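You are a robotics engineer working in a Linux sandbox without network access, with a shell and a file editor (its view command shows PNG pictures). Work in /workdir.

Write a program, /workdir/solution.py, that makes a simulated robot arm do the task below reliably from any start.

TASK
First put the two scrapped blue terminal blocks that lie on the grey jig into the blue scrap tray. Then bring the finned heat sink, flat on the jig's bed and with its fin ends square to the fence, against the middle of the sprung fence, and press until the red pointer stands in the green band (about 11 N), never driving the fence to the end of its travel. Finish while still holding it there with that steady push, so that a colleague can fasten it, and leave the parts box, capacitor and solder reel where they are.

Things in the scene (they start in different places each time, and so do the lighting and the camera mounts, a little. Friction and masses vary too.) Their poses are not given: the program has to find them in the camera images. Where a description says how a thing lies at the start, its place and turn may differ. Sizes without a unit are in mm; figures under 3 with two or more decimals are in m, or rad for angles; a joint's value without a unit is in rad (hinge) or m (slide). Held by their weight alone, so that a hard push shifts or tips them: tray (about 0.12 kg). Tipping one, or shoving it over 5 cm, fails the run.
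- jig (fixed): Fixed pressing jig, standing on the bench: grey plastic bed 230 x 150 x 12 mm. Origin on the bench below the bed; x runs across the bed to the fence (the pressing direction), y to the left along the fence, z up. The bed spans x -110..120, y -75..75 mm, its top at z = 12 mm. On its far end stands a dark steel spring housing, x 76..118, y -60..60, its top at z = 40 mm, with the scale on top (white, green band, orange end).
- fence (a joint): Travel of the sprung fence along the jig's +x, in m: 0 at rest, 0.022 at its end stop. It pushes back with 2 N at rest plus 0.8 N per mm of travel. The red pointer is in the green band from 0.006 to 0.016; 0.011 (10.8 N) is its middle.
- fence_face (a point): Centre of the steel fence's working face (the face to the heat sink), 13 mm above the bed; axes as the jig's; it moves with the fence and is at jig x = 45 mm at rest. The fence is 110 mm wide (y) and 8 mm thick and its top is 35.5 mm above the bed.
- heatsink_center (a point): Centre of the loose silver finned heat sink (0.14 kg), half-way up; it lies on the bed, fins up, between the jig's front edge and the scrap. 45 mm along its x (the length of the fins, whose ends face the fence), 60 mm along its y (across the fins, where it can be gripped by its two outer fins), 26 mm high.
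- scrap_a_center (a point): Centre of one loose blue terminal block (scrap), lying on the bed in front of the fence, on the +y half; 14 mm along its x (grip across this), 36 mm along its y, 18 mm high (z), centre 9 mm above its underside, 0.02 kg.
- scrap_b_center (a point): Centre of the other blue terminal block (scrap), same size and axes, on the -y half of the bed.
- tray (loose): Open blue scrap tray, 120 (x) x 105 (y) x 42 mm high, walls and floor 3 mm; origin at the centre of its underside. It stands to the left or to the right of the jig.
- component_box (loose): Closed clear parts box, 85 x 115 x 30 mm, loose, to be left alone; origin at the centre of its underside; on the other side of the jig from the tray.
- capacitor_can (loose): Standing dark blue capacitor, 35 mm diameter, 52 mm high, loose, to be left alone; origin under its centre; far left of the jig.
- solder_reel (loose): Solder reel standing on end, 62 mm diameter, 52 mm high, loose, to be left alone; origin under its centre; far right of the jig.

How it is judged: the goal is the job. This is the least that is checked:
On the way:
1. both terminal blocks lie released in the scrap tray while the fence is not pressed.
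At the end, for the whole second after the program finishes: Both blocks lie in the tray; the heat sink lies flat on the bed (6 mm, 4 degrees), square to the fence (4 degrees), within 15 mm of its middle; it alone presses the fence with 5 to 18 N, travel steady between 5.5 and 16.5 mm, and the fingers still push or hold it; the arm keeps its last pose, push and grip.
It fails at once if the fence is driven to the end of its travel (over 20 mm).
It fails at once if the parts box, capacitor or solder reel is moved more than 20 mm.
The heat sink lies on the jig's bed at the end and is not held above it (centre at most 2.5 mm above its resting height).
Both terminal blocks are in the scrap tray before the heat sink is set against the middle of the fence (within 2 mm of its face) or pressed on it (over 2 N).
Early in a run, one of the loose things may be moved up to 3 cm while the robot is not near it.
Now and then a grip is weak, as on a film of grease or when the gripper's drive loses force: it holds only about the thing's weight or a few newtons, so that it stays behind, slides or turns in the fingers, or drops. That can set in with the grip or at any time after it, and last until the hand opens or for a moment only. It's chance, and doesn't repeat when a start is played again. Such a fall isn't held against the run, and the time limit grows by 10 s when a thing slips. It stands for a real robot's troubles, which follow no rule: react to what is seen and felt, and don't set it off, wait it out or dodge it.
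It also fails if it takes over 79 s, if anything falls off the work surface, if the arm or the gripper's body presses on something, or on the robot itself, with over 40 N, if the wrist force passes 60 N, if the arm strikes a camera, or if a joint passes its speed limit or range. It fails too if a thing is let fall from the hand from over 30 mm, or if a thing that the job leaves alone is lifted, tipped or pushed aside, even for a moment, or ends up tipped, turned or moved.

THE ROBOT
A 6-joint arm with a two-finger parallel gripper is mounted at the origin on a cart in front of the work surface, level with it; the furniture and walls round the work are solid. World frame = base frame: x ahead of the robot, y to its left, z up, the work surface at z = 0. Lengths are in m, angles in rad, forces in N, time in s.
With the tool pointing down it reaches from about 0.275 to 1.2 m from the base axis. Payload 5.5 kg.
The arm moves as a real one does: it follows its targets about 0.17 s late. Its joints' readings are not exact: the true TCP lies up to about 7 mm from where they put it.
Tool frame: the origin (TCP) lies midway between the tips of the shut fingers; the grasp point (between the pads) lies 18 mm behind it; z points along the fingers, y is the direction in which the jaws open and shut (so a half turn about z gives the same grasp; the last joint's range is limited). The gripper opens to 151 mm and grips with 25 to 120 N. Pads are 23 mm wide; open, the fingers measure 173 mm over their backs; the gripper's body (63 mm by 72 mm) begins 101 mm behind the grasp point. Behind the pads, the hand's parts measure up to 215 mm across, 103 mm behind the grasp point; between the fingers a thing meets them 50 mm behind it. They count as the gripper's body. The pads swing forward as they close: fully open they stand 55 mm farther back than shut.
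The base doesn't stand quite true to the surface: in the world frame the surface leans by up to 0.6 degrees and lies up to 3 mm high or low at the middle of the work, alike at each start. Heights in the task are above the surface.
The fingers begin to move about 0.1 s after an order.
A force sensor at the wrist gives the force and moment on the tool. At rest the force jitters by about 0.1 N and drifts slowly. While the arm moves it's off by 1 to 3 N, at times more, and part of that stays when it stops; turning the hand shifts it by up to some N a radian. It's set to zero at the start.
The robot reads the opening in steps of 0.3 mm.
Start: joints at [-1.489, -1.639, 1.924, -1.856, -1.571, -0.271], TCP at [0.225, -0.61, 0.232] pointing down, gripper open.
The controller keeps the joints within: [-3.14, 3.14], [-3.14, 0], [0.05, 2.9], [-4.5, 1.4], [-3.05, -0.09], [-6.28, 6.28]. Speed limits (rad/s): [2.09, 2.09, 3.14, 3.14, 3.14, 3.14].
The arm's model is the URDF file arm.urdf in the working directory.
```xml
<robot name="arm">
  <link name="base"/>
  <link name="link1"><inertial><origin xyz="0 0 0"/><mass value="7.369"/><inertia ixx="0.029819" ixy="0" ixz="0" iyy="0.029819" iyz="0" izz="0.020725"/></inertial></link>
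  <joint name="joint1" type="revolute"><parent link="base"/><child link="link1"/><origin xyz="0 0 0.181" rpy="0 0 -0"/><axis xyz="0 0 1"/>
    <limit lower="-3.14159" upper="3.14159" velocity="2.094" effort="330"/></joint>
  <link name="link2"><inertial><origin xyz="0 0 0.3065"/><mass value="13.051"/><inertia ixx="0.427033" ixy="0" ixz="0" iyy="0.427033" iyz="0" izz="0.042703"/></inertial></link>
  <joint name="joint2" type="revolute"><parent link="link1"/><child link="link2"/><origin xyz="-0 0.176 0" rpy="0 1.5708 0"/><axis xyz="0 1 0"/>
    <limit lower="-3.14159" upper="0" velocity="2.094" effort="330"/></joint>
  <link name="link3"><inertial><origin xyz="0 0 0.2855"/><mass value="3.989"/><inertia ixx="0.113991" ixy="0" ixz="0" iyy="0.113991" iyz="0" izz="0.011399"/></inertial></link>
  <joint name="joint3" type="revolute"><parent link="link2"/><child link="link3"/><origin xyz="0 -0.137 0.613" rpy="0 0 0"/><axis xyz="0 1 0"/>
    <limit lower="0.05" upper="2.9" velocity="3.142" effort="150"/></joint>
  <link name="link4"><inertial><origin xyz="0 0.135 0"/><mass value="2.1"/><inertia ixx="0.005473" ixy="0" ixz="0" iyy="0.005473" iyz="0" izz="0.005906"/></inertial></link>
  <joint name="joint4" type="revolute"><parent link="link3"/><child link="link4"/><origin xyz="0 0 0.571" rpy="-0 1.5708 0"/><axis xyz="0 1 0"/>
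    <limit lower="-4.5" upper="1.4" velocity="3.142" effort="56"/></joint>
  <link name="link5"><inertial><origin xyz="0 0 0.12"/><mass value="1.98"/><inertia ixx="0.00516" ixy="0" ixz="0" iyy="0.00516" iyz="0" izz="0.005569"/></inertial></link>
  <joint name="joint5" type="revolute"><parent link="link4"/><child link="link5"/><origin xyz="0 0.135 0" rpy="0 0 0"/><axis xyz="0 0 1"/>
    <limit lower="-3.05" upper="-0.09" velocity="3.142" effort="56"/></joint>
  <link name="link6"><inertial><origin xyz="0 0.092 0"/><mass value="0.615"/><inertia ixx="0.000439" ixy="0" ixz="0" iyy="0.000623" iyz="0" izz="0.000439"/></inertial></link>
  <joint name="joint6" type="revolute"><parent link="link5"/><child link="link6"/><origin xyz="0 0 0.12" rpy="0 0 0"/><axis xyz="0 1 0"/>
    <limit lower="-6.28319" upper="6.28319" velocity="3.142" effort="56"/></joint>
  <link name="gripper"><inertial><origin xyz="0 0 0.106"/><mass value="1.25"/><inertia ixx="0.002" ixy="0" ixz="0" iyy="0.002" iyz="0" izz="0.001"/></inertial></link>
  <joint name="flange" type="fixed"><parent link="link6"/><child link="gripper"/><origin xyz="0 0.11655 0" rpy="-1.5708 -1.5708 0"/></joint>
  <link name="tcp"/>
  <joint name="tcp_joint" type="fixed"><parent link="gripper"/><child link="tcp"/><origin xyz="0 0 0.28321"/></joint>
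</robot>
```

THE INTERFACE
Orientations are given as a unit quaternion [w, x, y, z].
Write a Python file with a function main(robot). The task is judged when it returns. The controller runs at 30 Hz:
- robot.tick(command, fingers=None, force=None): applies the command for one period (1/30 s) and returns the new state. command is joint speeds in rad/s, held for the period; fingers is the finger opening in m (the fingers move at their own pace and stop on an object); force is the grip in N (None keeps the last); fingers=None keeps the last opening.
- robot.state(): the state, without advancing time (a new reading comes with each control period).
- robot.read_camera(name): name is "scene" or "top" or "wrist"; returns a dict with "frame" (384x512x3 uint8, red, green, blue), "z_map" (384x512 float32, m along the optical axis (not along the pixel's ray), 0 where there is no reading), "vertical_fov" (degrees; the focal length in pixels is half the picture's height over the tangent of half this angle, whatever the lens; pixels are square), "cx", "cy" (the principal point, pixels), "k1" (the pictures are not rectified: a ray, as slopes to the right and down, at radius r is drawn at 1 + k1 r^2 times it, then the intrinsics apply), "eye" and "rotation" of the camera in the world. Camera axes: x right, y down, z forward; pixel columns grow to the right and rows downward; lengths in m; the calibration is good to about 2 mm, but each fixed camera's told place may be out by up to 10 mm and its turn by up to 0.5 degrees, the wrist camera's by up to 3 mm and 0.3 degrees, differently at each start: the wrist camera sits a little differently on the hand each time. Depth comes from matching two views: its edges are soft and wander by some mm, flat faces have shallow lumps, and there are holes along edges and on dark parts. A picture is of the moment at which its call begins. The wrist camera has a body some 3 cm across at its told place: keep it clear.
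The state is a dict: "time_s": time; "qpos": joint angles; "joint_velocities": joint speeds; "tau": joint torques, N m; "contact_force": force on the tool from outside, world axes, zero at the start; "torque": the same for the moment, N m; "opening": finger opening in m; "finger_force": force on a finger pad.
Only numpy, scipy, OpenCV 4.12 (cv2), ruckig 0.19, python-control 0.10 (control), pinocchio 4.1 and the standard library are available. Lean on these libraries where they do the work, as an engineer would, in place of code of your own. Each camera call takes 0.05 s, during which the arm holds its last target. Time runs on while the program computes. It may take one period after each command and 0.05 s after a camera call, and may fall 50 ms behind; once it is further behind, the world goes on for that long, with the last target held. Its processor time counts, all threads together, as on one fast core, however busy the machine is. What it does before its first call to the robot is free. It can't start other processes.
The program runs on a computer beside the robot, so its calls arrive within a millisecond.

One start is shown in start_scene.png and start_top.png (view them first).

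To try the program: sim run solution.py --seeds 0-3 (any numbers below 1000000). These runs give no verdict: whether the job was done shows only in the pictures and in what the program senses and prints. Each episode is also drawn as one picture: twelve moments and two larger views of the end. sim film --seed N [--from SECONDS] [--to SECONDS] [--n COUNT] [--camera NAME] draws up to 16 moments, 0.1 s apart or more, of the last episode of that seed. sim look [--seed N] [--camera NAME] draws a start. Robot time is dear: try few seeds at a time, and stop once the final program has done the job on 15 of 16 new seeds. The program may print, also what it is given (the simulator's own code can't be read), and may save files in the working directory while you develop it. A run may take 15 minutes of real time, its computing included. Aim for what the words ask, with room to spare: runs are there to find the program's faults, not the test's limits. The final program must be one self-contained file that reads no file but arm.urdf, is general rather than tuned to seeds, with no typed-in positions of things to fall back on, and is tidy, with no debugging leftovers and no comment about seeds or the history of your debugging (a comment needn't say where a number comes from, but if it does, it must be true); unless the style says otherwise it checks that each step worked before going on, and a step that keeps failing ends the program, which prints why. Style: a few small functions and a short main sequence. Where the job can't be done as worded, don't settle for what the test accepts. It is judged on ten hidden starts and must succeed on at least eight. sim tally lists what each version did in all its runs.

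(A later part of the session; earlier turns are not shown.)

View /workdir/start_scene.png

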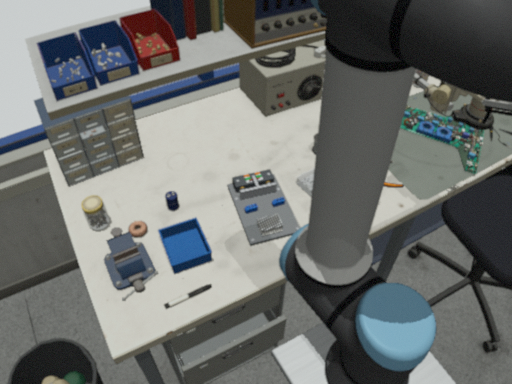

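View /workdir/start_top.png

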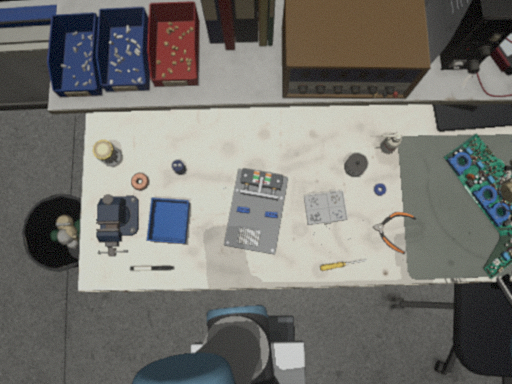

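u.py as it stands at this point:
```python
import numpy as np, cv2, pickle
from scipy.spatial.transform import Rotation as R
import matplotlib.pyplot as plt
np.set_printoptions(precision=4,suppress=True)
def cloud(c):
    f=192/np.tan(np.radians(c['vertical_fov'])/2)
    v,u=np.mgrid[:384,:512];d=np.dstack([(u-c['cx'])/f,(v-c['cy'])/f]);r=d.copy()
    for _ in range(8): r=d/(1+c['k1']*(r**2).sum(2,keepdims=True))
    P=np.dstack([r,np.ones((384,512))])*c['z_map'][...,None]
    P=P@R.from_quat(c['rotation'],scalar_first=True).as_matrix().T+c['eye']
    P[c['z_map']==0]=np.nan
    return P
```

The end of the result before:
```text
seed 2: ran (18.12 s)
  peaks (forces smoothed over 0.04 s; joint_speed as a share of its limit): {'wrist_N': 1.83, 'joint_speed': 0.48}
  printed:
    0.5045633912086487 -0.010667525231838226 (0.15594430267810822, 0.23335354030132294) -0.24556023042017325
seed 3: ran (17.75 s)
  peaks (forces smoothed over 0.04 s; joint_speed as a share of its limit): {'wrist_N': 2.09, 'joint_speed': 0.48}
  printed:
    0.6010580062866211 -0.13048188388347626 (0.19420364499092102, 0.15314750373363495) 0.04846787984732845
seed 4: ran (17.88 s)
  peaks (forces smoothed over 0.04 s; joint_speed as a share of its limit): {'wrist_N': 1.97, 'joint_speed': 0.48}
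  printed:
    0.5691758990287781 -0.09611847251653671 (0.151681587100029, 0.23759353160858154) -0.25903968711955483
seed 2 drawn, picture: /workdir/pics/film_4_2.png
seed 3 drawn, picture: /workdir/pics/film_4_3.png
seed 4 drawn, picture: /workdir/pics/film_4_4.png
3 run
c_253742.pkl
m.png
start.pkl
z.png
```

```bash
cd /workdir; mv d/c_253742.pkl d/c4.pkl; python3 -c "
from u import *
o=pickle.load(open('d/c4.pkl','rb'))
f,ax=plt.subplots(3,3,figsize=(20,15));ax=ax.ravel()
for i,k in enumerate(['hi','lo','lo+']):
  ax[i].imshow(o[k]['frame']);ax[i+3].imshow(cloud(o[k])[...,2],vmin=-.005,vmax=.055,cmap='turbo')
for i,k in enumerate(['w80','w35','w0']): ax[6+i].imshow(o[k]['frame'])
plt.tight_layout();plt.savefig('d/z.png')
for k in ['hi','lo','lo+','lo-']:
  T=o[k]['T'];print(T[:3,:3].T@(o[k]['eye']-T[:3,3]),T[:3,3])
"
```

View /workdir/d/z.png

```text
[ 0.0802  0.0052 -0.2231] [ 0.5305 -0.086   0.16  ]
[ 0.0802  0.0052 -0.2231] [ 0.5305 -0.0859  0.0701]
[ 0.0802  0.0052 -0.2231] [ 0.5305 -0.0859  0.07  ]
[ 0.0802  0.0052 -0.2231] [ 0.5305 -0.0859  0.07  ]
```

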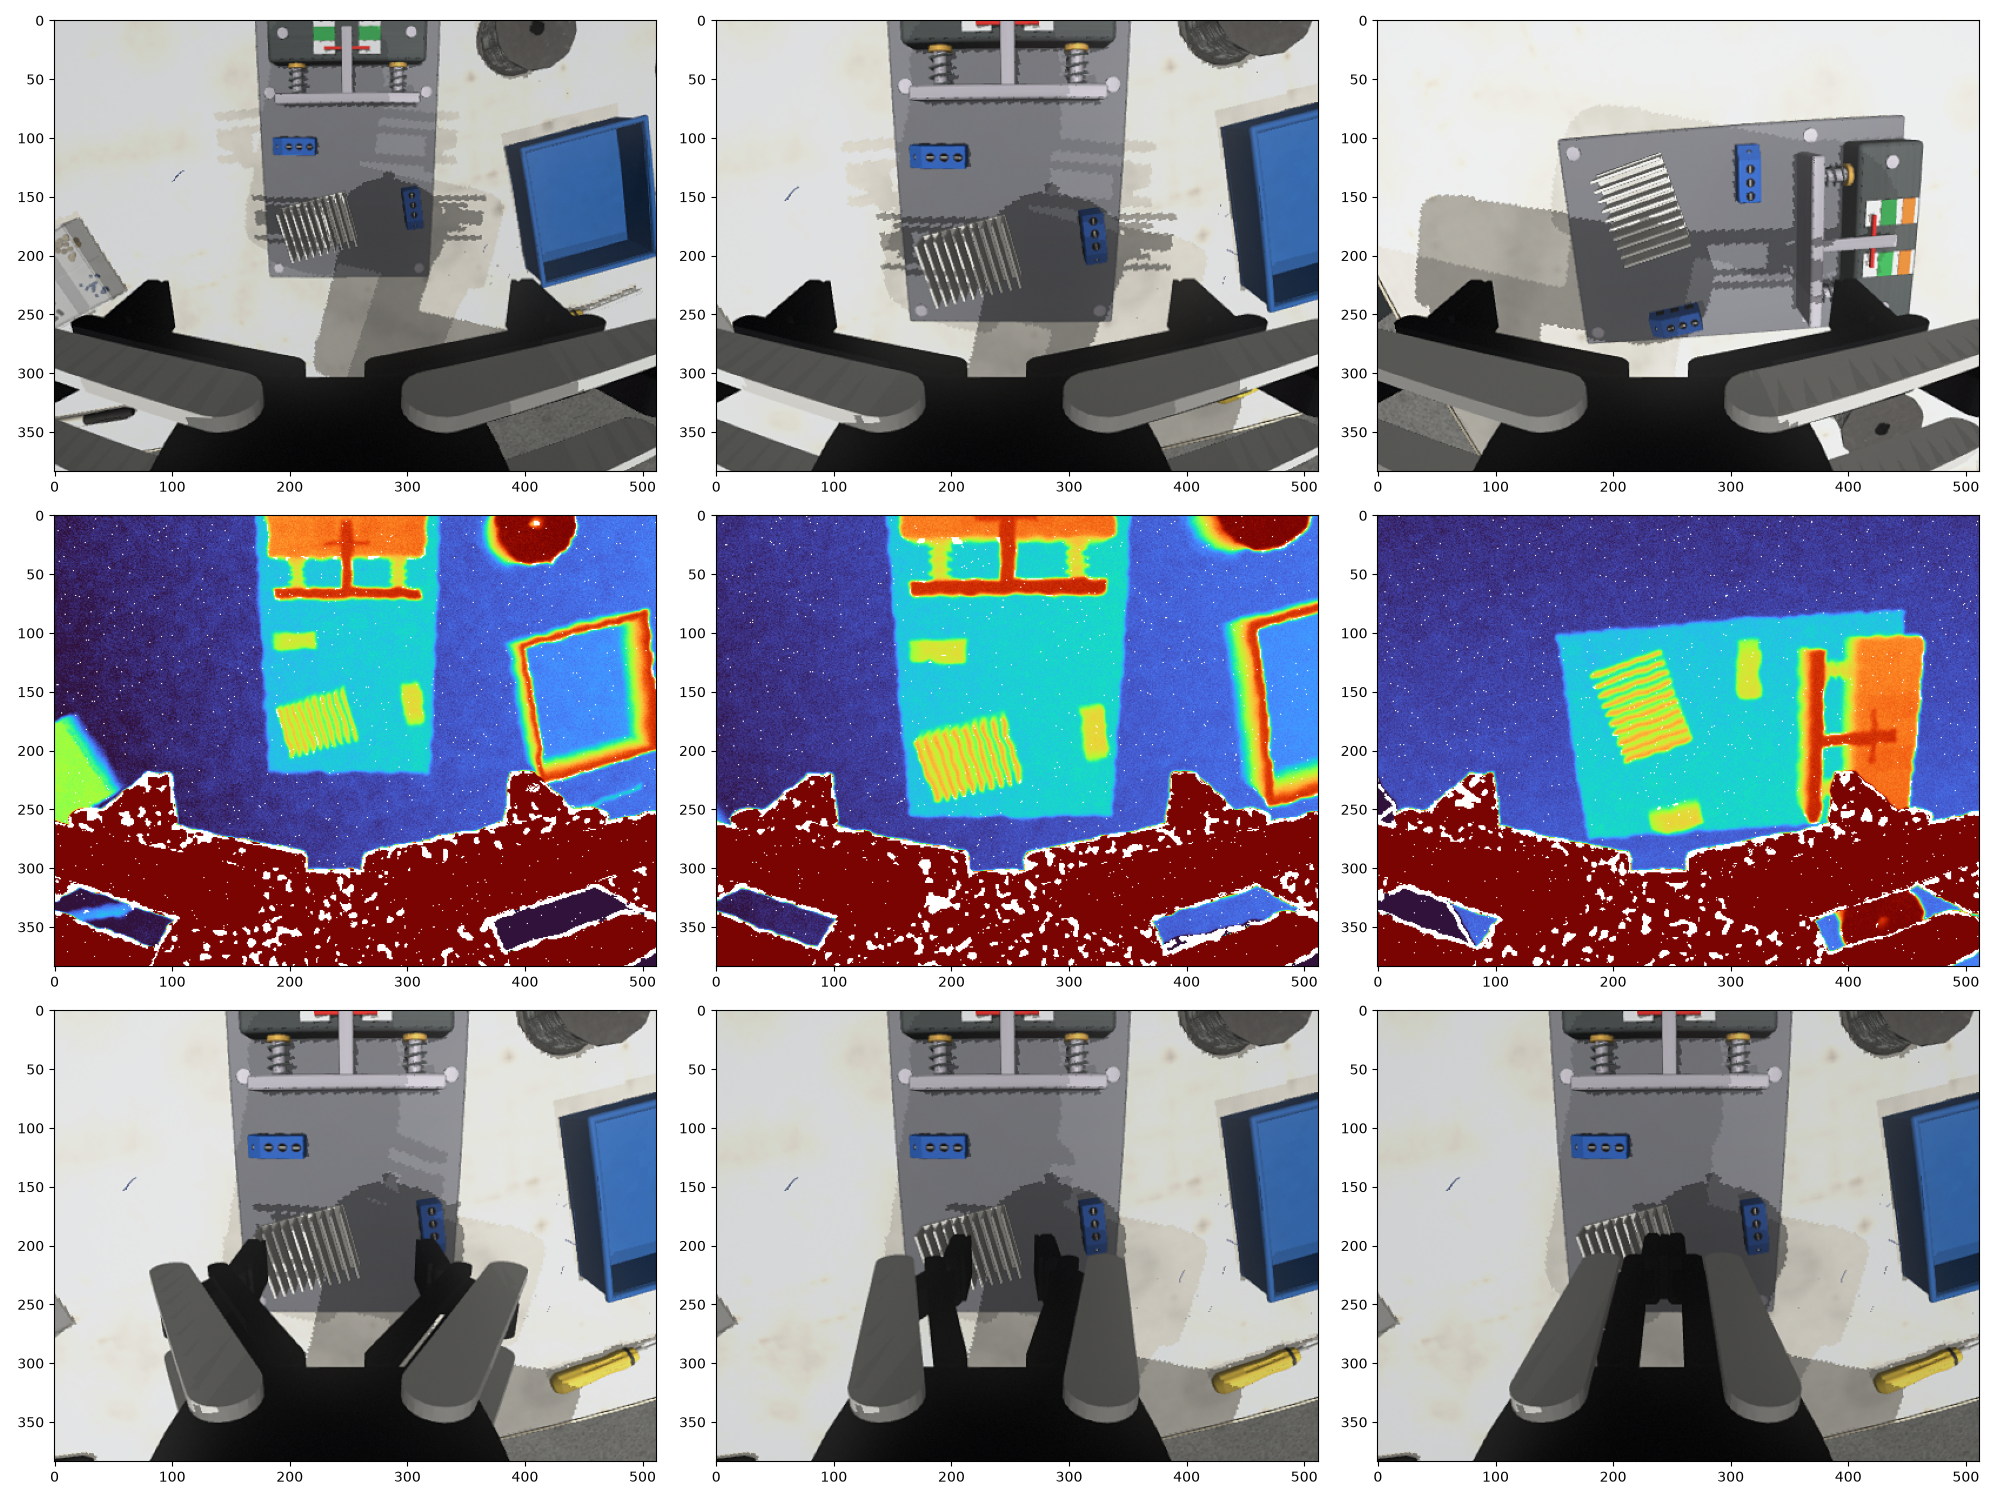

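```bash
cd /workdir; python3 -c "
from u import *
o=pickle.load(open('d/c4.pkl','rb'))
f,ax=plt.subplots(3,3,figsize=(20,16));ax=ax.ravel()
for i,k in enumerate(['w80','w60','w35','w0']):
  T=o[k]['T'];P=((cloud(o[k])-T[:3,3])@T[:3,:3]).reshape(-1,3)*1000;P=P[(P[:,2]<10)&(P[:,2]>-100)]
  s=ax[i].scatter(P[:,1],-P[:,2],c=P[:,0],s=2,cmap='turbo',vmin=-20,vmax=30);ax[i].set_aspect(1);ax[i].grid();ax[i].set_title(str(o[k]['st']['opening']))
plt.colorbar(s)
for k in ['hi','lo','lo+','lo-']:
  P=cloud(o[k]).reshape(-1,3);P=P[(P[:,2]>.026)&(P[:,2]<.055)&(abs(P[:,1]+.09)<.11)];ax[4].plot(-P[:,1],P[:,0],',')
  c=o[k];P=cloud(c);F=c['frame'].astype(float);m=(F[...,2]>1.6*F[...,0]+8)&(P[...,2]>.027)&(P[...,2]<.04)&(abs(P[...,1]+.06)<.04)
  print(k,P[m].mean(0),np.median(P[m][:,2]))
  m=(abs(P[...,2])<.008);Q=P[m];print('  plane',np.linalg.lstsq(np.c_[Q[:,:2]-[.55,-.09],np.ones(len(Q))],Q[:,2])[0])
ax[4].set_aspect(1)
L=o['log'];t=[l[0]['time_s'] for l in L]
ax[5].plot(t,[l[0]['contact_force'] for l in L]);ax[6].plot(t,[l[0]['opening'] for l in L]);ax[6].twinx().plot(t,[l[0]['finger_force'] for l in L],'r');ax[7].plot(t,[l[0]['qpos']-l[2] for l in L]);ax[8].plot(t,[l[0]['torque'] for l in L])
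print(L[-1][0]['qpos']-L[-1][2])
plt.tight_layout();plt.savefig('d/z.png')
cv2.imwrite('d/m.png',cv2.resize(np.hstack([o['lo+']['frame'][90:270,340:480],o['w35']['frame'][120:300,150:340]])[...,::-1],None,fx=5,fy=5,interpolation=cv2.INTER_CUBIC))
"
```

View /workdir/d/z.png

View /workdir/d/m.png

```text
hi [ 0.5949 -0.0636  0.0286] 0.02858494308165921
  plane [-0.0033 -0.0153 -0.0001]
lo [ 0.5945 -0.0643  0.0294] 0.029436010541489532
  plane [-0.0019 -0.0165  0.0004]
lo+ [ 0.5952 -0.0628  0.0293] 0.02939319088231379
  plane [-0.0024 -0.017   0.0002]
lo- [ 0.5922 -0.0623  0.0295] 0.02962245990486223
  plane [ 0.0014 -0.0145  0.0003]
[-0. -0. -0. -0. -0. -0.]
```

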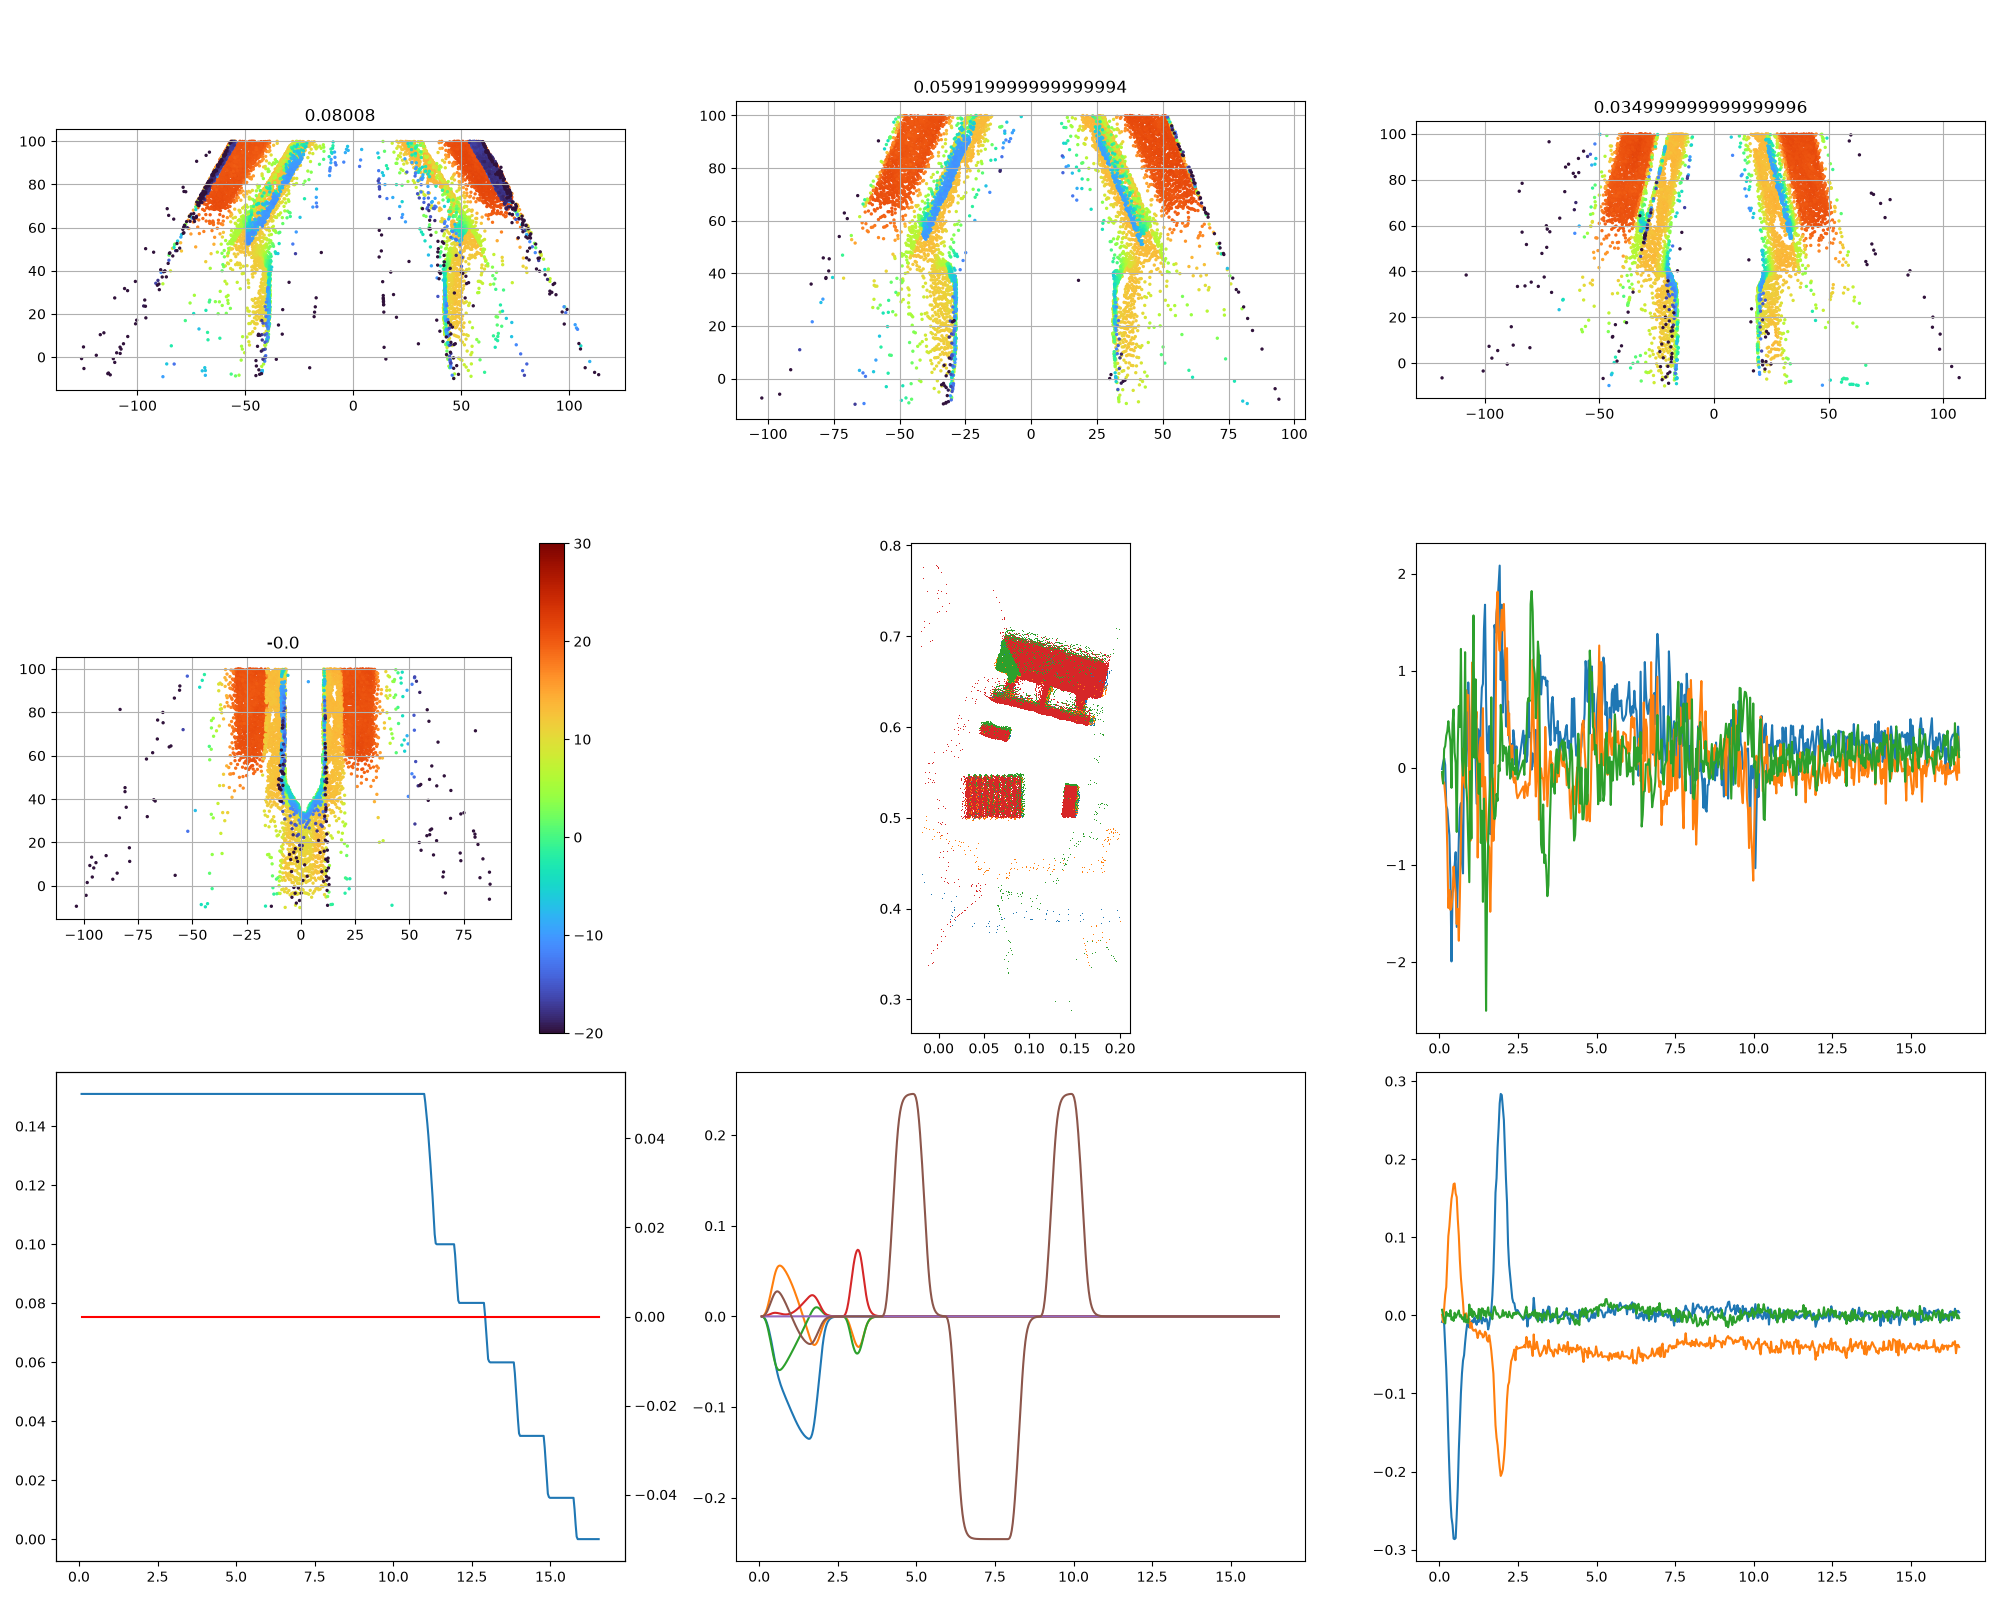

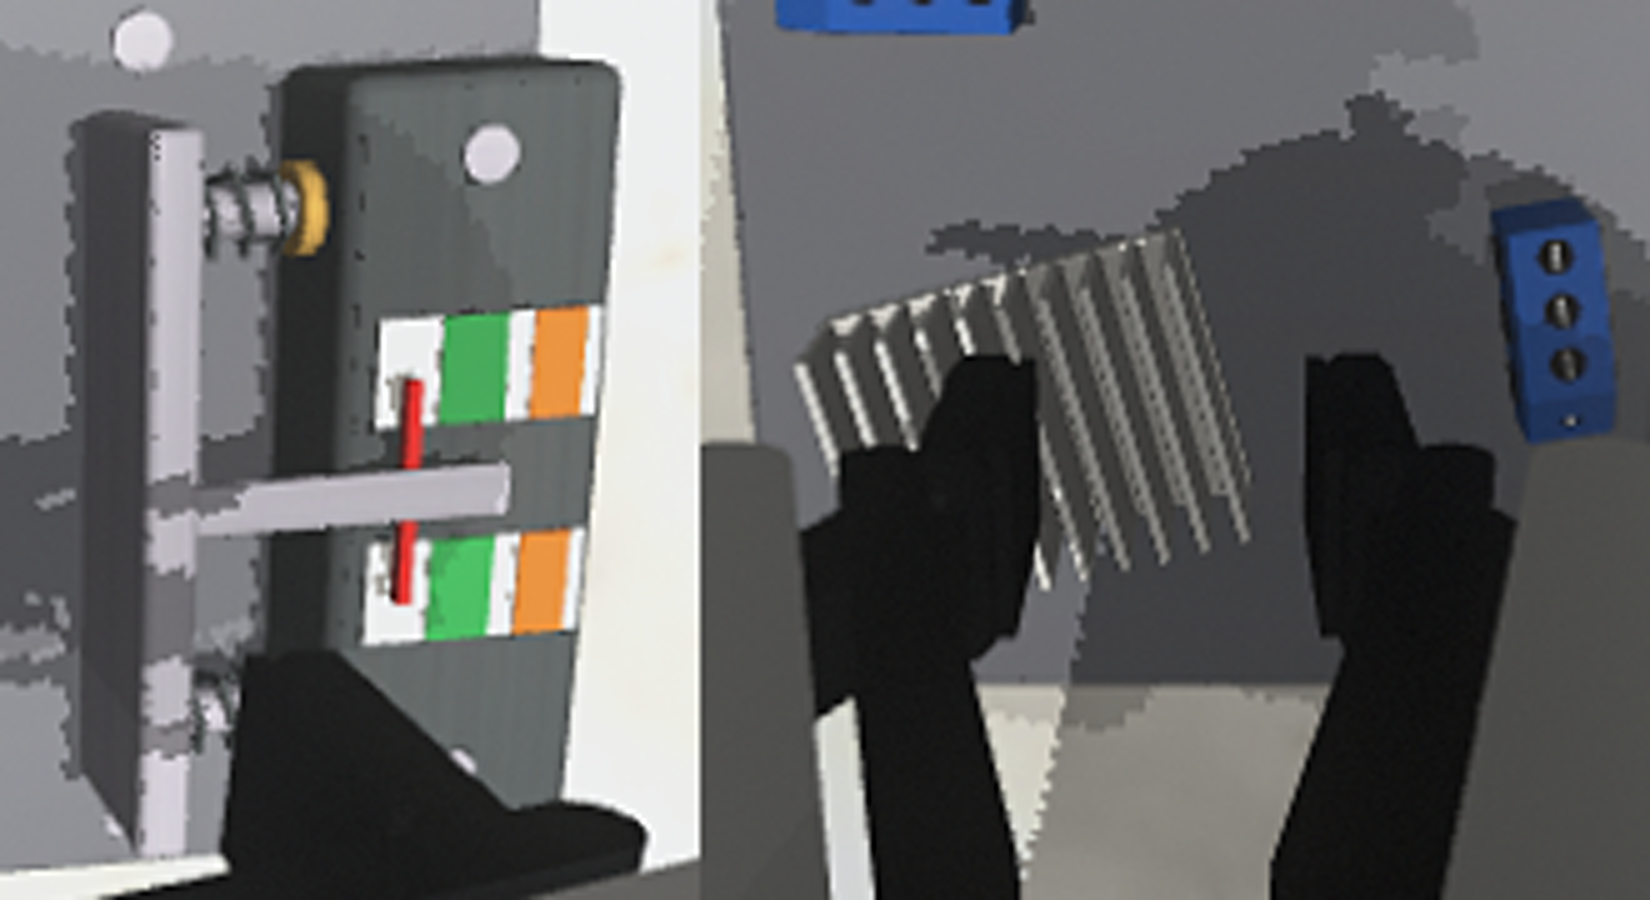

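```bash
cd /workdir; cat > solution.py <<'E'
"""Clear two scrap blocks into the tray, then press the heat sink against the sprung fence.

The top camera finds the jig and the tray roughly; the wrist camera does all fine measuring.
Once the jig is found, every position is in the jig's frame. Units: m, rad, N, s.
A "place" is (x, y, yaw).
"""
from collections import namedtuple
from itertools import product

import cv2
import numpy as np
import pinocchio as pin
import ruckig
from scipy.optimize import least_squares
from scipy.spatial.transform import Rotation

DT = 1 / 30
BED_SIZE, BED_CENTRE, BED_TOP = (0.230, 0.150), (0.005, 0.0, 0.0), 0.012
HOUSING_SIZE, HOUSING_CENTRE, HOUSING_TOP = (0.042, 0.120), (0.097, 0.0, 0.0), 0.040
FENCE_X, BAND_MIDDLE, BAND_FORCE = 0.045, 0.011, 10.8
SINK_SIZE, SINK_TOP = (0.045, 0.060), BED_TOP + 0.026
TRAY_RIM, TRAY_FLOOR = (0.117, 0.102), 0.003    # the rim's size is along the middle of its walls
BLOCK_SIZE = (0.036, 0.014)
PAD_SIZE = (0.023, 0.011)

VIEW_Z, CARRY_Z = 0.110, 0.080                  # TCP heights that keep the camera under the shelf
HAND_Z = 0.068                                  # anything seen above this is not part of the work
TIP_GAP = 0.004                                 # between the fingertips and what a block lies on
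SINK_SETBACK = 0.004                            # gripping behind the centre keeps pads off the fence
BLOCK_GRIP, SINK_GRIP = 40, 80
BLOCK_TRIES, PRESS_TRIES = 7, 4

MODEL = pin.buildModelFromUrdf("arm.urdf")
DATA, TCP = MODEL.createData(), MODEL.getFrameId("tcp")
DOWN = np.diag([1.0, -1.0, -1.0])

View = namedtuple("View", "points blue green red")
Box = namedtuple("Box", "place size top")


class Failure(Exception):
    """A step did not work."""


# ---------------------------------------------------------------- geometry

def to_local(points, place):
    c, s = np.cos(place[2]), np.sin(place[2])
    return (np.asarray(points)[..., :2] - place[:2]) @ np.array([[c, -s], [s, c]])


def shifted(place, dx=0.0, dy=0.0, turn=0.0):
    c, s = np.cos(place[2]), np.sin(place[2])
    return np.add(place, [c * dx - s * dy, s * dx + c * dy, turn])


def facing_ahead(place):
    """The same place, by half turns brought to a yaw within a quarter turn of zero."""
    return np.array([place[0], place[1], (place[2] + np.pi / 2) % np.pi - np.pi / 2])


def edge_distance(points, place, size):
    """Distance of points from a rectangle's outline, negative inside."""
    d = np.abs(to_local(points, place)) - np.divide(size, 2)
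    return np.linalg.norm(np.maximum(d, 0), axis=-1) + np.minimum(d.max(axis=-1), 0)


def frame_at(place):
    return pin.SE3(pin.rpy.rpyToMatrix(0.0, 0.0, place[2]), np.array([place[0], place[1], 0.0]))


def clusters(points, cell):
    """Groups of points that touch on a horizontal grid, the largest first."""
    if len(points) == 0:
        return []
    index = ((points[:, :2] - points[:, :2].min(axis=0)) / cell).astype(int)
    grid = np.zeros(index.max(axis=0) + 1, np.uint8)
    grid[tuple(index.T)] = 1
    labels = cv2.connectedComponents(grid)[1][tuple(index.T)]
    groups = [points[labels == k] for k in np.flatnonzero(np.bincount(labels) >= 60)]
    return sorted(groups, key=len, reverse=True)


def bounding_box(points, depth):
    """Smallest rectangle round the top `depth` of a thing, with x along its longer side."""
    top = np.percentile(points[:, 2], 90)
    centre, size, angle = cv2.minAreaRect(points[points[:, 2] > top - depth, :2].astype(np.float32))
    yaw = np.radians(angle if size[0] >= size[1] else angle + 90)
    return Box(facing_ahead([*centre, yaw]), np.array([max(size), min(size)]), top)


def fit_outline(points, guess, size, name):
    """Place of a rectangle of known size whose outline runs through the points."""
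    for scale in (0.010, 0.002):
        guess = least_squares(lambda place: edge_distance(points, place, size), guess,
                              loss="cauchy", f_scale=scale, x_scale=(1, 1, 10)).x
    if np.sum(np.abs(edge_distance(points, guess, size)) < 0.003) < 200:
        raise Failure(f"the outline of the {name} is not seen")
    return guess


# ---------------------------------------------------------------- the robot

class Arm:
    """Straight-line moves, forces and pictures, all in one working frame."""

    def __init__(self, robot):
        self.robot, self.state = robot, robot.state()
        self.q = np.array(self.state["qpos"])
        self.frame = pin.SE3.Identity()
        self.pose = self.pose_of(self.q)

    def change_frame(self, change):
        self.frame = self.frame * change
        self.pose = self.pose_of(self.q)

    def pose_of(self, q):
        """TCP as x, y, z, roll, pitch, yaw; with no roll or pitch the tool points down."""
        pin.framesForwardKinematics(MODEL, DATA, q)
        tcp = self.frame.actInv(DATA.oMf[TCP])
        return np.r_[tcp.translation, pin.rpy.matrixToRpy(tcp.rotation @ DOWN)]

    def step(self, pose):
        """Send the target to a pose in one control period; returns the force on the tool."""
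        goal = self.frame * pin.SE3(pin.rpy.rpyToMatrix(pose[3:]) @ DOWN, pose[:3])
        q = self.q
        for _ in range(3):
            pin.framesForwardKinematics(MODEL, DATA, q)
            error = pin.log6(DATA.oMf[TCP].actInv(goal)).vector
            q = q + np.linalg.solve(pin.computeFrameJacobian(MODEL, DATA, q, TCP), error)
        self.state = self.robot.tick((q - self.q) / DT)
        self.q, self.pose = q, pose
        return self.frame.rotation.T @ self.state["contact_force"]

    def settle(self, seconds=0.35):
        """Stand still; returns the force at the end."""
        return np.mean([self.step(self.pose) for _ in range(round(seconds / DT))][-4:], axis=0)

    def move(self, place, z, speed=0.35, guard=None):
        """Move in a line; returns False if stopped by the force changing by over `guard`."""
        rest = self.settle() if guard else None
        plan, path = ruckig.InputParameter(6), ruckig.Trajectory(6)
        plan.current_position = self.pose.round(9).tolist()
        plan.target_position = np.round([place[0], place[1], z, 0, 0, place[2]], 9).tolist()
        plan.max_velocity = [speed] * 3 + [1.8] * 3
        plan.max_acceleration = [1.0] * 3 + [5.0] * 3
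        plan.max_jerk = [8.0] * 3 + [30.0] * 3
        plan.synchronization = ruckig.Synchronization.Phase
        ruckig.Ruckig(6).calculate(plan, path)
        for t in np.arange(DT, path.duration + DT, DT):
            force = self.step(np.array(path.at_time(min(t, path.duration))[0]))
            if guard and np.linalg.norm(force - rest) > guard:
                self.step(self.pose_of(np.array(self.state["qpos"])))
                return False
        return True

    def rise(self, z=CARRY_Z):
        self.move(self.pose[[0, 1, 5]], max(z, self.pose[2]), speed=0.15)

    def fingers(self, opening, force=None):
        """Order an opening and wait until the fingers stand."""
        readings = []
        while len(readings) < 9 or (np.ptp(readings[-4:]) > 0.0004 and len(readings) < 60):
            self.state = self.robot.tick(np.zeros(6), fingers=opening, force=force)
            readings.append(self.state["opening"])

    def look(self, camera="wrist"):
        """What a camera sees of the work, as points and colour masks."""
        self.settle()
        shot = self.robot.read_camera(camera)
        points = (deproject(shot) - self.frame.translation) @ self.frame.rotation
        seen = shot["z_map"] > 0
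        hand = cv2.dilate((seen & (points[..., 2] > HAND_Z)).astype(np.uint8), np.ones((11, 11)))
        seen &= (hand == 0) & (points[..., 2] > -0.03)
        hue, saturation, value = cv2.cvtColor(shot["frame"], cv2.COLOR_RGB2HSV)[seen].T
        vivid = (saturation > 100) & (value > 25)
        return View(points[seen], blue=vivid & (hue > 98) & (hue < 125),
                    green=vivid & (hue > 45) & (hue < 85), red=vivid & ((hue < 6) | (hue > 172)))


# ---------------------------------------------------------------- seeing

def deproject(shot):
    """The world point of every pixel."""
    depth = shot["z_map"]
    focal = depth.shape[0] / 2 / np.tan(np.radians(shot["vertical_fov"]) / 2)
    rows, columns = np.indices(depth.shape)
    x, y = (columns - shot["cx"]) / focal, (rows - shot["cy"]) / focal
    bend, stretch = shot["k1"] * (x * x + y * y), 1.0
    for _ in range(5):
        stretch = 1 + bend / stretch ** 2
    rays = np.dstack([x / stretch, y / stretch, np.ones_like(x)])
    turn = Rotation.from_quat(np.roll(shot["rotation"], -1)).as_matrix()
    return (rays * depth[..., None]) @ turn.T + shot["eye"]


def bench_frame(points):
    """The small change of frame that puts the bench top at z = 0."""
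    points = points[::7]
    terms = np.c_[points[:, :2], np.ones(len(points))]
    plane = np.array([0, 0, np.median(points[:, 2])])
    for band in (0.012, 0.006, 0.004, 0.002):
        near = np.abs(points[:, 2] - terms @ plane) < band
        plane = np.linalg.lstsq(terms[near], points[near, 2], rcond=None)[0]
    return pin.SE3(pin.rpy.rpyToMatrix(plane[1], -plane[0], 0.0), np.array([0, 0, plane[2]]))


def match_jig(points, cell=0.005, half=30):
    """Rough place of the jig: where its relief best fits a height map of the bench."""
    corner = points[:, :2].min(axis=0) - half * cell
    index = np.rint((points[:, :2] - corner) / cell).astype(int)
    heights = np.zeros(index.max(axis=0) + half, np.float32)
    heights[tuple(index.T)] = points[:, 2].clip(0, HOUSING_TOP)
    grid = (np.dstack(np.indices((2 * half + 1,) * 2)) - half) * cell
    matches = []
    for yaw in np.radians(np.arange(-90, 91, 4)):
        local = to_local(grid, (0, 0, yaw))
        relief = np.maximum(BED_TOP * (edge_distance(local, BED_CENTRE, BED_SIZE) < 0),
                            HOUSING_TOP * (edge_distance(local, HOUSING_CENTRE, HOUSING_SIZE) < 0))
        scores = cv2.matchTemplate(np.tanh(heights / 0.02), np.tanh(relief / 0.02, dtype=np.float32),
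                                   cv2.TM_SQDIFF)
        best = np.array(np.unravel_index(scores.argmin(), scores.shape))
        matches.append((scores.min(), *(corner + (best + half) * cell), yaw))
    return np.array(min(matches)[1:])


def spot_tray(view):
    """Rough place of the tray: the largest blue thing of about its size."""
    for group in clusters(view.points[view.blue], 0.005):
        box = bounding_box(group, depth=HAND_Z)
        if np.abs(box.size - TRAY_RIM).max() < 0.045:
            return box.place
    raise Failure("the tray is not seen")


def measure_tray(view, guess):
    """The tray's place, and the points of whatever lies in it."""
    points, z = view.points, view.points[:, 2]
    rim = points[view.blue & (z > 0.028) & (edge_distance(points, guess, TRAY_RIM) < 0.05)]
    fits = [fit_outline(rim, shifted(guess, turn=turn), TRAY_RIM, "tray") for turn in (0, np.pi / 2)]
    tray = facing_ahead(min(fits, key=lambda fit: np.median(np.abs(edge_distance(rim, fit, TRAY_RIM)))))
    return tray, points[(z > TRAY_FLOOR + 0.009) & (edge_distance(points, tray, TRAY_RIM) < -0.007)]


def count_blocks(points):
    areas = [np.prod(bounding_box(group, HAND_Z).size) for group in clusters(points, 0.002)]
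    return sum(np.digitize(area / np.prod(BLOCK_SIZE), [0.3, 1.9]) for area in areas)


def loose_blocks(view, tray):
    """Block-sized blue things on the jig or on the way from it to the tray."""
    points = view.points[view.blue]
    points = points[(points[:, 2] > 0.007) & (edge_distance(points, tray, TRAY_RIM) > 0.005)]
    boxes = [bounding_box(group, depth=0.008) for group in clusters(points, 0.0015)]
    way = (tray[0] / 2, tray[1] / 2, np.arctan2(tray[1], tray[0])), (np.hypot(*tray[:2]), 0.24)
    return [box for box in boxes if 0.009 < box.size[1] and (
        on_bed(box.place) or (edge_distance(box.place, *way) < 0 and all(box.size < (0.045, 0.025))))]


def on_bed(points):
    return edge_distance(points, BED_CENTRE, BED_SIZE) < 0.005


def find_sink(view):
    """The heat sink's place, with x along its fins."""
    points = view.points[~view.blue]
    raised = (points[:, 2] > BED_TOP + 0.012) & (points[:, 0] < FENCE_X - 0.005)
    for group in clusters(points[raised & (edge_distance(points, BED_CENTRE, BED_SIZE) < 0.03)], 0.003):
        box = bounding_box(group, depth=0.010)
        if on_bed(box.place) and np.abs(box.size[::-1] - SINK_SIZE).max() < 0.008:
            return facing_ahead(shifted(box.place, turn=np.pi / 2))
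    raise Failure("the heat sink is not seen on the bed")


def read_pointer(view):
    """The fence's travel, from where the red pointer stands against the green band."""
    scale = edge_distance(view.points, HOUSING_CENTRE, HOUSING_SIZE) < 0
    red, green = view.points[view.red & scale, 0], view.points[view.green & scale, 0]
    if min(len(red), len(green)) < 15:
        raise Failure("the scale cannot be read")
    return BAND_MIDDLE + np.median(red) - np.percentile(green, [5, 95]).mean()


def survey(arm):
    """Make the jig's frame the arm's working frame; returns the tray's rough place."""
    arm.change_frame(bench_frame(arm.look("top").points))
    arm.change_frame(frame_at(match_jig(arm.look("top").points)))
    tray = spot_tray(arm.look("top"))
    points = view_from_above(arm, BED_CENTRE).points
    arm.change_frame(bench_frame(points[~on_bed(points)]))
    points = arm.look().points
    halfway_up = np.abs(points[:, 2] - BED_TOP / 2) < 0.003
    edge = points[halfway_up & (np.abs(edge_distance(points, BED_CENTRE, BED_SIZE)) < 0.03)]
    arm.change_frame(frame_at(shifted(fit_outline(edge, BED_CENTRE, BED_SIZE, "jig"), -BED_CENTRE[0])))
    return tray


def view_from_above(arm, place):
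    """Look at a place with the hand drawn back so that the fingers do not hide it."""
    arm.move(shifted(place, -0.045), VIEW_Z)
    return arm.look()


# ---------------------------------------------------------------- clearing the scrap

def plan_grasp(view, block):
    """The place, height and opening that leave the fingers most room, centred and across if possible."""
    z = max(block.top - 0.014, BED_TOP * on_bed(block.place) + TIP_GAP)
    near = np.linalg.norm(to_local(view.points, block.place), axis=1) < 0.06
    obstacles = view.points[near & (view.points[:, 2] > z + 0.003)]
    options = []
    for lengthwise, play, along, aside in product((0, 1), (0.016, 0.011, 0.007), (0, -0.006, 0.006, -0.012, 0.012),
                                                  (0, -0.002, 0.002)):
        if abs(along) > block.size[lengthwise] / 2:
            continue
        place = shifted(shifted(block.place, turn=lengthwise * np.pi / 2), along, aside)
        opening = block.size[1 - lengthwise] + play
        pads = [shifted(place, dy=side * (opening + PAD_SIZE[1]) / 2) for side in (-1, 1)]
        room = min(edge_distance(obstacles, pad, PAD_SIZE).min(initial=0.007) for pad in pads)
        options.append((room - 0.003 * lengthwise - 0.15 * (abs(along) + abs(aside)), place, opening))
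    _, place, opening = max(options, key=lambda option: option[0])
    return facing_ahead(place), z, opening


def check_block_held(arm, when):
    if arm.state["opening"] < 0.010:
        raise Failure(f"no block in the fingers {when}")


def pick_block(arm, tray):
    """Find the loose block nearest the tray, measure it from close by and lift it."""
    for spot in (BED_CENTRE, (0.6 * tray[0], 0.6 * tray[1], 0.0)):
        view = view_from_above(arm, spot)
        if blocks := loose_blocks(view, tray):
            break
    else:
        raise Failure("a block is neither in the tray nor seen outside it")
    block = min(blocks, key=lambda box: (not on_bed(box.place), np.hypot(*to_local(box.place, tray))))
    hover, _, opening = plan_grasp(view, block)
    arm.move(hover, CARRY_Z)
    view = arm.look()
    blocks = [box for box in loose_blocks(view, tray) if np.hypot(*to_local(box.place, block.place)) < 0.012]
    if not blocks:
        raise Failure("the block is no longer where it was seen")
    place, z, opening = plan_grasp(view, blocks[0])
    place[2] += np.pi * round((hover[2] - place[2]) / np.pi)
    arm.fingers(opening)
    arm.move(place, CARRY_Z)
    arm.move(place, max(SINK_TOP, block.top) + 0.014)
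    if not arm.move(place, z, speed=0.04, guard=6):
        raise Failure("the fingers met something beside the block")
    arm.settle(0.15)
    arm.fingers(0.0, BLOCK_GRIP)
    check_block_held(arm, "after closing")
    arm.rise()
    arm.settle(0.2)
    check_block_held(arm, "after lifting")


def put_in_tray(arm, tray):
    """Lower the held block onto the freest part of the tray's floor and let go."""
    tray, contents = measure_tray(view_from_above(arm, tray), tray)
    check_block_held(arm, "over the tray")
    opening = arm.state["opening"] + 0.010
    hand = (BLOCK_SIZE[0], opening + 2 * PAD_SIZE[1])
    aside = max(0.0, (TRAY_RIM[1] - hand[1]) / 2 - 0.014)
    spots = [shifted(tray, dx, dy) for dy in (0, -aside, aside) for dx in (0.023, -0.023)]
    spot = max(spots, key=lambda place: edge_distance(contents, place, hand).min(initial=0.006))
    arm.move(spot, CARRY_Z)
    arm.move(spot, TRAY_FLOOR + 0.032)
    arm.move(spot, TRAY_FLOOR + TIP_GAP + 0.002, speed=0.025, guard=4)
    arm.settle(0.15)
    arm.fingers(opening)


def clear_scrap(arm, tray):
    """Carry blocks over until two are seen in the tray."""
    for _ in range(BLOCK_TRIES):
        try:
            pick_block(arm, tray)
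            put_in_tray(arm, tray)
        except Failure as failure:
            print(f"Clearing the scrap: {failure}.")
        arm.rise()
        tray, contents = measure_tray(view_from_above(arm, tray), tray)
        if count_blocks(contents) >= 2:
            return
    raise Failure("the blocks could not be put in the tray")


# ---------------------------------------------------------------- pressing

def check_sink_held(arm):
    if abs(arm.state["opening"] - SINK_SIZE[1]) > 0.003:
        raise Failure("the heat sink is not square between the fingers")


def grip_sink(arm):
    place = shifted(find_sink(view_from_above(arm, shifted(BED_CENTRE, -0.03))), -SINK_SETBACK)
    arm.fingers(SINK_SIZE[1] + 0.022)
    arm.move(shifted(place, -0.02), CARRY_Z)
    place = shifted(find_sink(arm.look()), -SINK_SETBACK)
    arm.move(place, SINK_TOP + 0.005)
    if not arm.move(place, BED_TOP + 0.002, speed=0.04, guard=6):
        raise Failure("the fingers met something beside the heat sink")
    arm.settle(0.15)
    arm.fingers(0.0, SINK_GRIP)
    check_sink_held(arm)


def press_sink(arm):
    """Set the held sink down before the fence and slide it on until the pointer is mid-band."""
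    touch_x = FENCE_X - SINK_SIZE[0] / 2 - SINK_SETBACK
    start, rest_z = (touch_x - 0.010, 0, 0), arm.pose[2]
    arm.rise(rest_z + 0.004)
    arm.move(start, rest_z + 0.004, speed=0.12)
    zero = arm.settle(0.4)
    if arm.move(start, rest_z - 0.004, speed=0.004, guard=2.5):
        raise Failure("the heat sink did not come down on the bed")
    check_sink_held(arm)
    slide(arm, zero, touch_x + BAND_MIDDLE - 0.003)
    goal = arm.pose[0] + BAND_MIDDLE - read_pointer(arm.look())
    if goal > touch_x + BAND_MIDDLE + 0.005:
        raise Failure("the heat sink slid back in the fingers")
    slide(arm, zero, goal)
    arm.settle(0.7)
    view = arm.look()
    travel, push = read_pointer(view), (zero - arm.settle(0.15))[0]
    check_sink_held(arm)
    if abs(travel - BAND_MIDDLE) > 0.002 or abs(push - BAND_FORCE) > 4:
        raise Failure(f"the push did not hold ({travel * 1000:.1f} mm, {push:.1f} N)")
    print(f"Holding the heat sink: pointer at {travel * 1000:.1f} mm, push {push:.1f} N.")


def slide(arm, zero, goal_x):
    """Creep along x, keeping the sink lightly on the bed and the push short of the band's end."""
    force = arm.settle(0.1) - zero
    while abs(goal_x - arm.pose[0]) > 1e-6 and (-force[0] < BAND_FORCE + 3.5 or goal_x < arm.pose[0]):
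        pose = arm.pose.copy()
        pose[0] += np.clip(goal_x - pose[0], -0.010 * DT, 0.010 * DT)
        pose[2] += np.clip(force[2] - 2.0, -5, 10) * 0.0001 * DT
        force = arm.step(pose) - zero


def let_go_of_sink(arm):
    """Ease the fence back to rest, leave the sink clear of it on the bed and lift the hand."""
    x, y, z, _, _, yaw = arm.pose
    arm.move((min(x, FENCE_X - SINK_SIZE[0]), y, yaw), z + 0.0005, speed=0.04)
    arm.settle(0.15)
    arm.fingers(SINK_SIZE[1] + 0.022)
    arm.rise()


def hold_sink_to_fence(arm):
    for _ in range(PRESS_TRIES):
        try:
            grip_sink(arm)
            press_sink(arm)
            return
        except Failure as failure:
            print(f"Pressing: {failure}.")
            let_go_of_sink(arm)
    raise Failure("the heat sink could not be held against the fence")


def main(robot):
    arm = Arm(robot)
    try:
        tray = survey(arm)
        clear_scrap(arm, tray)
        hold_sink_to_fence(arm)
    except Failure as failure:
        print(f"Stopped: {failure}.")
E
cat > tail.py <<'E'

# ---- development recorder
import pickle
np.set_printoptions(precision=4,suppress=True,linewidth=160)
_main=main; REC={'shots':[],'log':[]}; CUR={}
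def _wrap(n,show=lambda r:r):
    f=globals()[n]
    def g(*a,**k):
        r=f(*a,**k); print('%5.1f'%CUR['a'].state['time_s'],len(REC['shots'])-1,n,show(r)); return r
    globals()[n]=g
for n in 'match_jig spot_tray count_blocks find_sink read_pointer plan_grasp'.split(): _wrap(n)
_wrap('measure_tray',lambda r:(r[0],len(r[1])));_wrap('loose_blocks',lambda r:[np.r_[b.place,b.size,b.top] for b in r]);_wrap('frame_at',lambda r:np.r_[r.translation[:2],r.rotation[1,0]])
_i=Arm.__init__
def _init(s,r): CUR['a']=s;_i(s,r)
Arm.__init__=_init
class Rec:
    def __init__(s,r):s.r=r
    def state(s):return s.r.state()
    def tick(s,*a,**k):
        st=s.r.tick(*a,**k);A=CUR['a'];REC['log'].append(np.r_[st['time_s'],A.pose,A.frame.rotation.T@st['contact_force'],st['opening'],st['finger_force'],A.pose_of(np.array(st['qpos']))[:3]]);return st
    def read_camera(s,n):
        c=s.r.read_camera(n);REC['shots'].append(dict(c,F=CUR['a'].frame.homogeneous,t=CUR['a'].state['time_s']));return c
def main(robot):
    try:_main(Rec(robot))
    finally:
        n='d/r%04d.pkl'%(abs(REC['shots'][0]['eye'][0])*1e7%1e4);print(n);pickle.dump(REC,open(n,'wb'))
E
cat > off.py <<'E'
from solution import *
import pickle,time
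np.set_printoptions(precision=4,suppress=True)
o=pickle.load(open('d/c4.pkl','rb'))
class Rb:
    k='hi'
    def state(s): return o['top']['st']
    def tick(s,*a,**k): return o['top']['st']
    def read_camera(s,n): return o['top' if n=='top' else s.k]
r=Rb();a=Arm(r);t=time.process_time();tray=survey(a);print(a.frame,tray,time.process_time()-t)
for r.k in ['hi','lo','lo+','lo-']:
    v=a.look();b=loose_blocks(v,tray);print(r.k,b,[plan_grasp(v,x) for x in b],find_sink(v),read_pointer(v),sep='\n ')
r.k='hi';T,c=measure_tray(a.look(),tray);print(T,count_blocks(c))
E
python3 off.py
```

```text
  R =
  0.969049   0.246864 0.00137469
 -0.246855   0.968929  0.0154562
0.00248359 -0.0153171    0.99988
  p =     0.569235    -0.102058 -0.000276981
 [-0.0199 -0.22    0.3162] 0.28993222099999993
hi
 [Box(place=array([0.0147, 0.0444, 1.5631]), size=array([0.0351, 0.0137]), top=np.float64(0.03027376795524239)), Box(place=array([-0.0398, -0.0559,  0.149 ]), size=array([0.0359, 0.0154]), top=np.float64(0.03091687907400055))]
 [(array([0.0147, 0.0444, 1.5631]), np.float64(0.016273767955242387), np.float64(0.029696488924324513)), (array([-0.0398, -0.0559,  0.149 ]), np.float64(0.01691687907400055), np.float64(0.03135385847091675))]
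 [-0.0564  0.0282  0.276 ]
 7.929079407918704e-05
Traceback (most recent call last):
  File "/workdir/off.py", line 12, in <module>
    v=a.look();b=loose_blocks(v,tray);print(r.k,b,[plan_grasp(v,x) for x in b],find_sink(v),read_pointer(v),sep='\n ')
                                                                                            ~~~~~~~~~~~~^^^
  File "/workdir/solution.py", line 280, in read_pointer
    raise Failure("the scale cannot be read")
solution.Failure: the scale cannot be read
```

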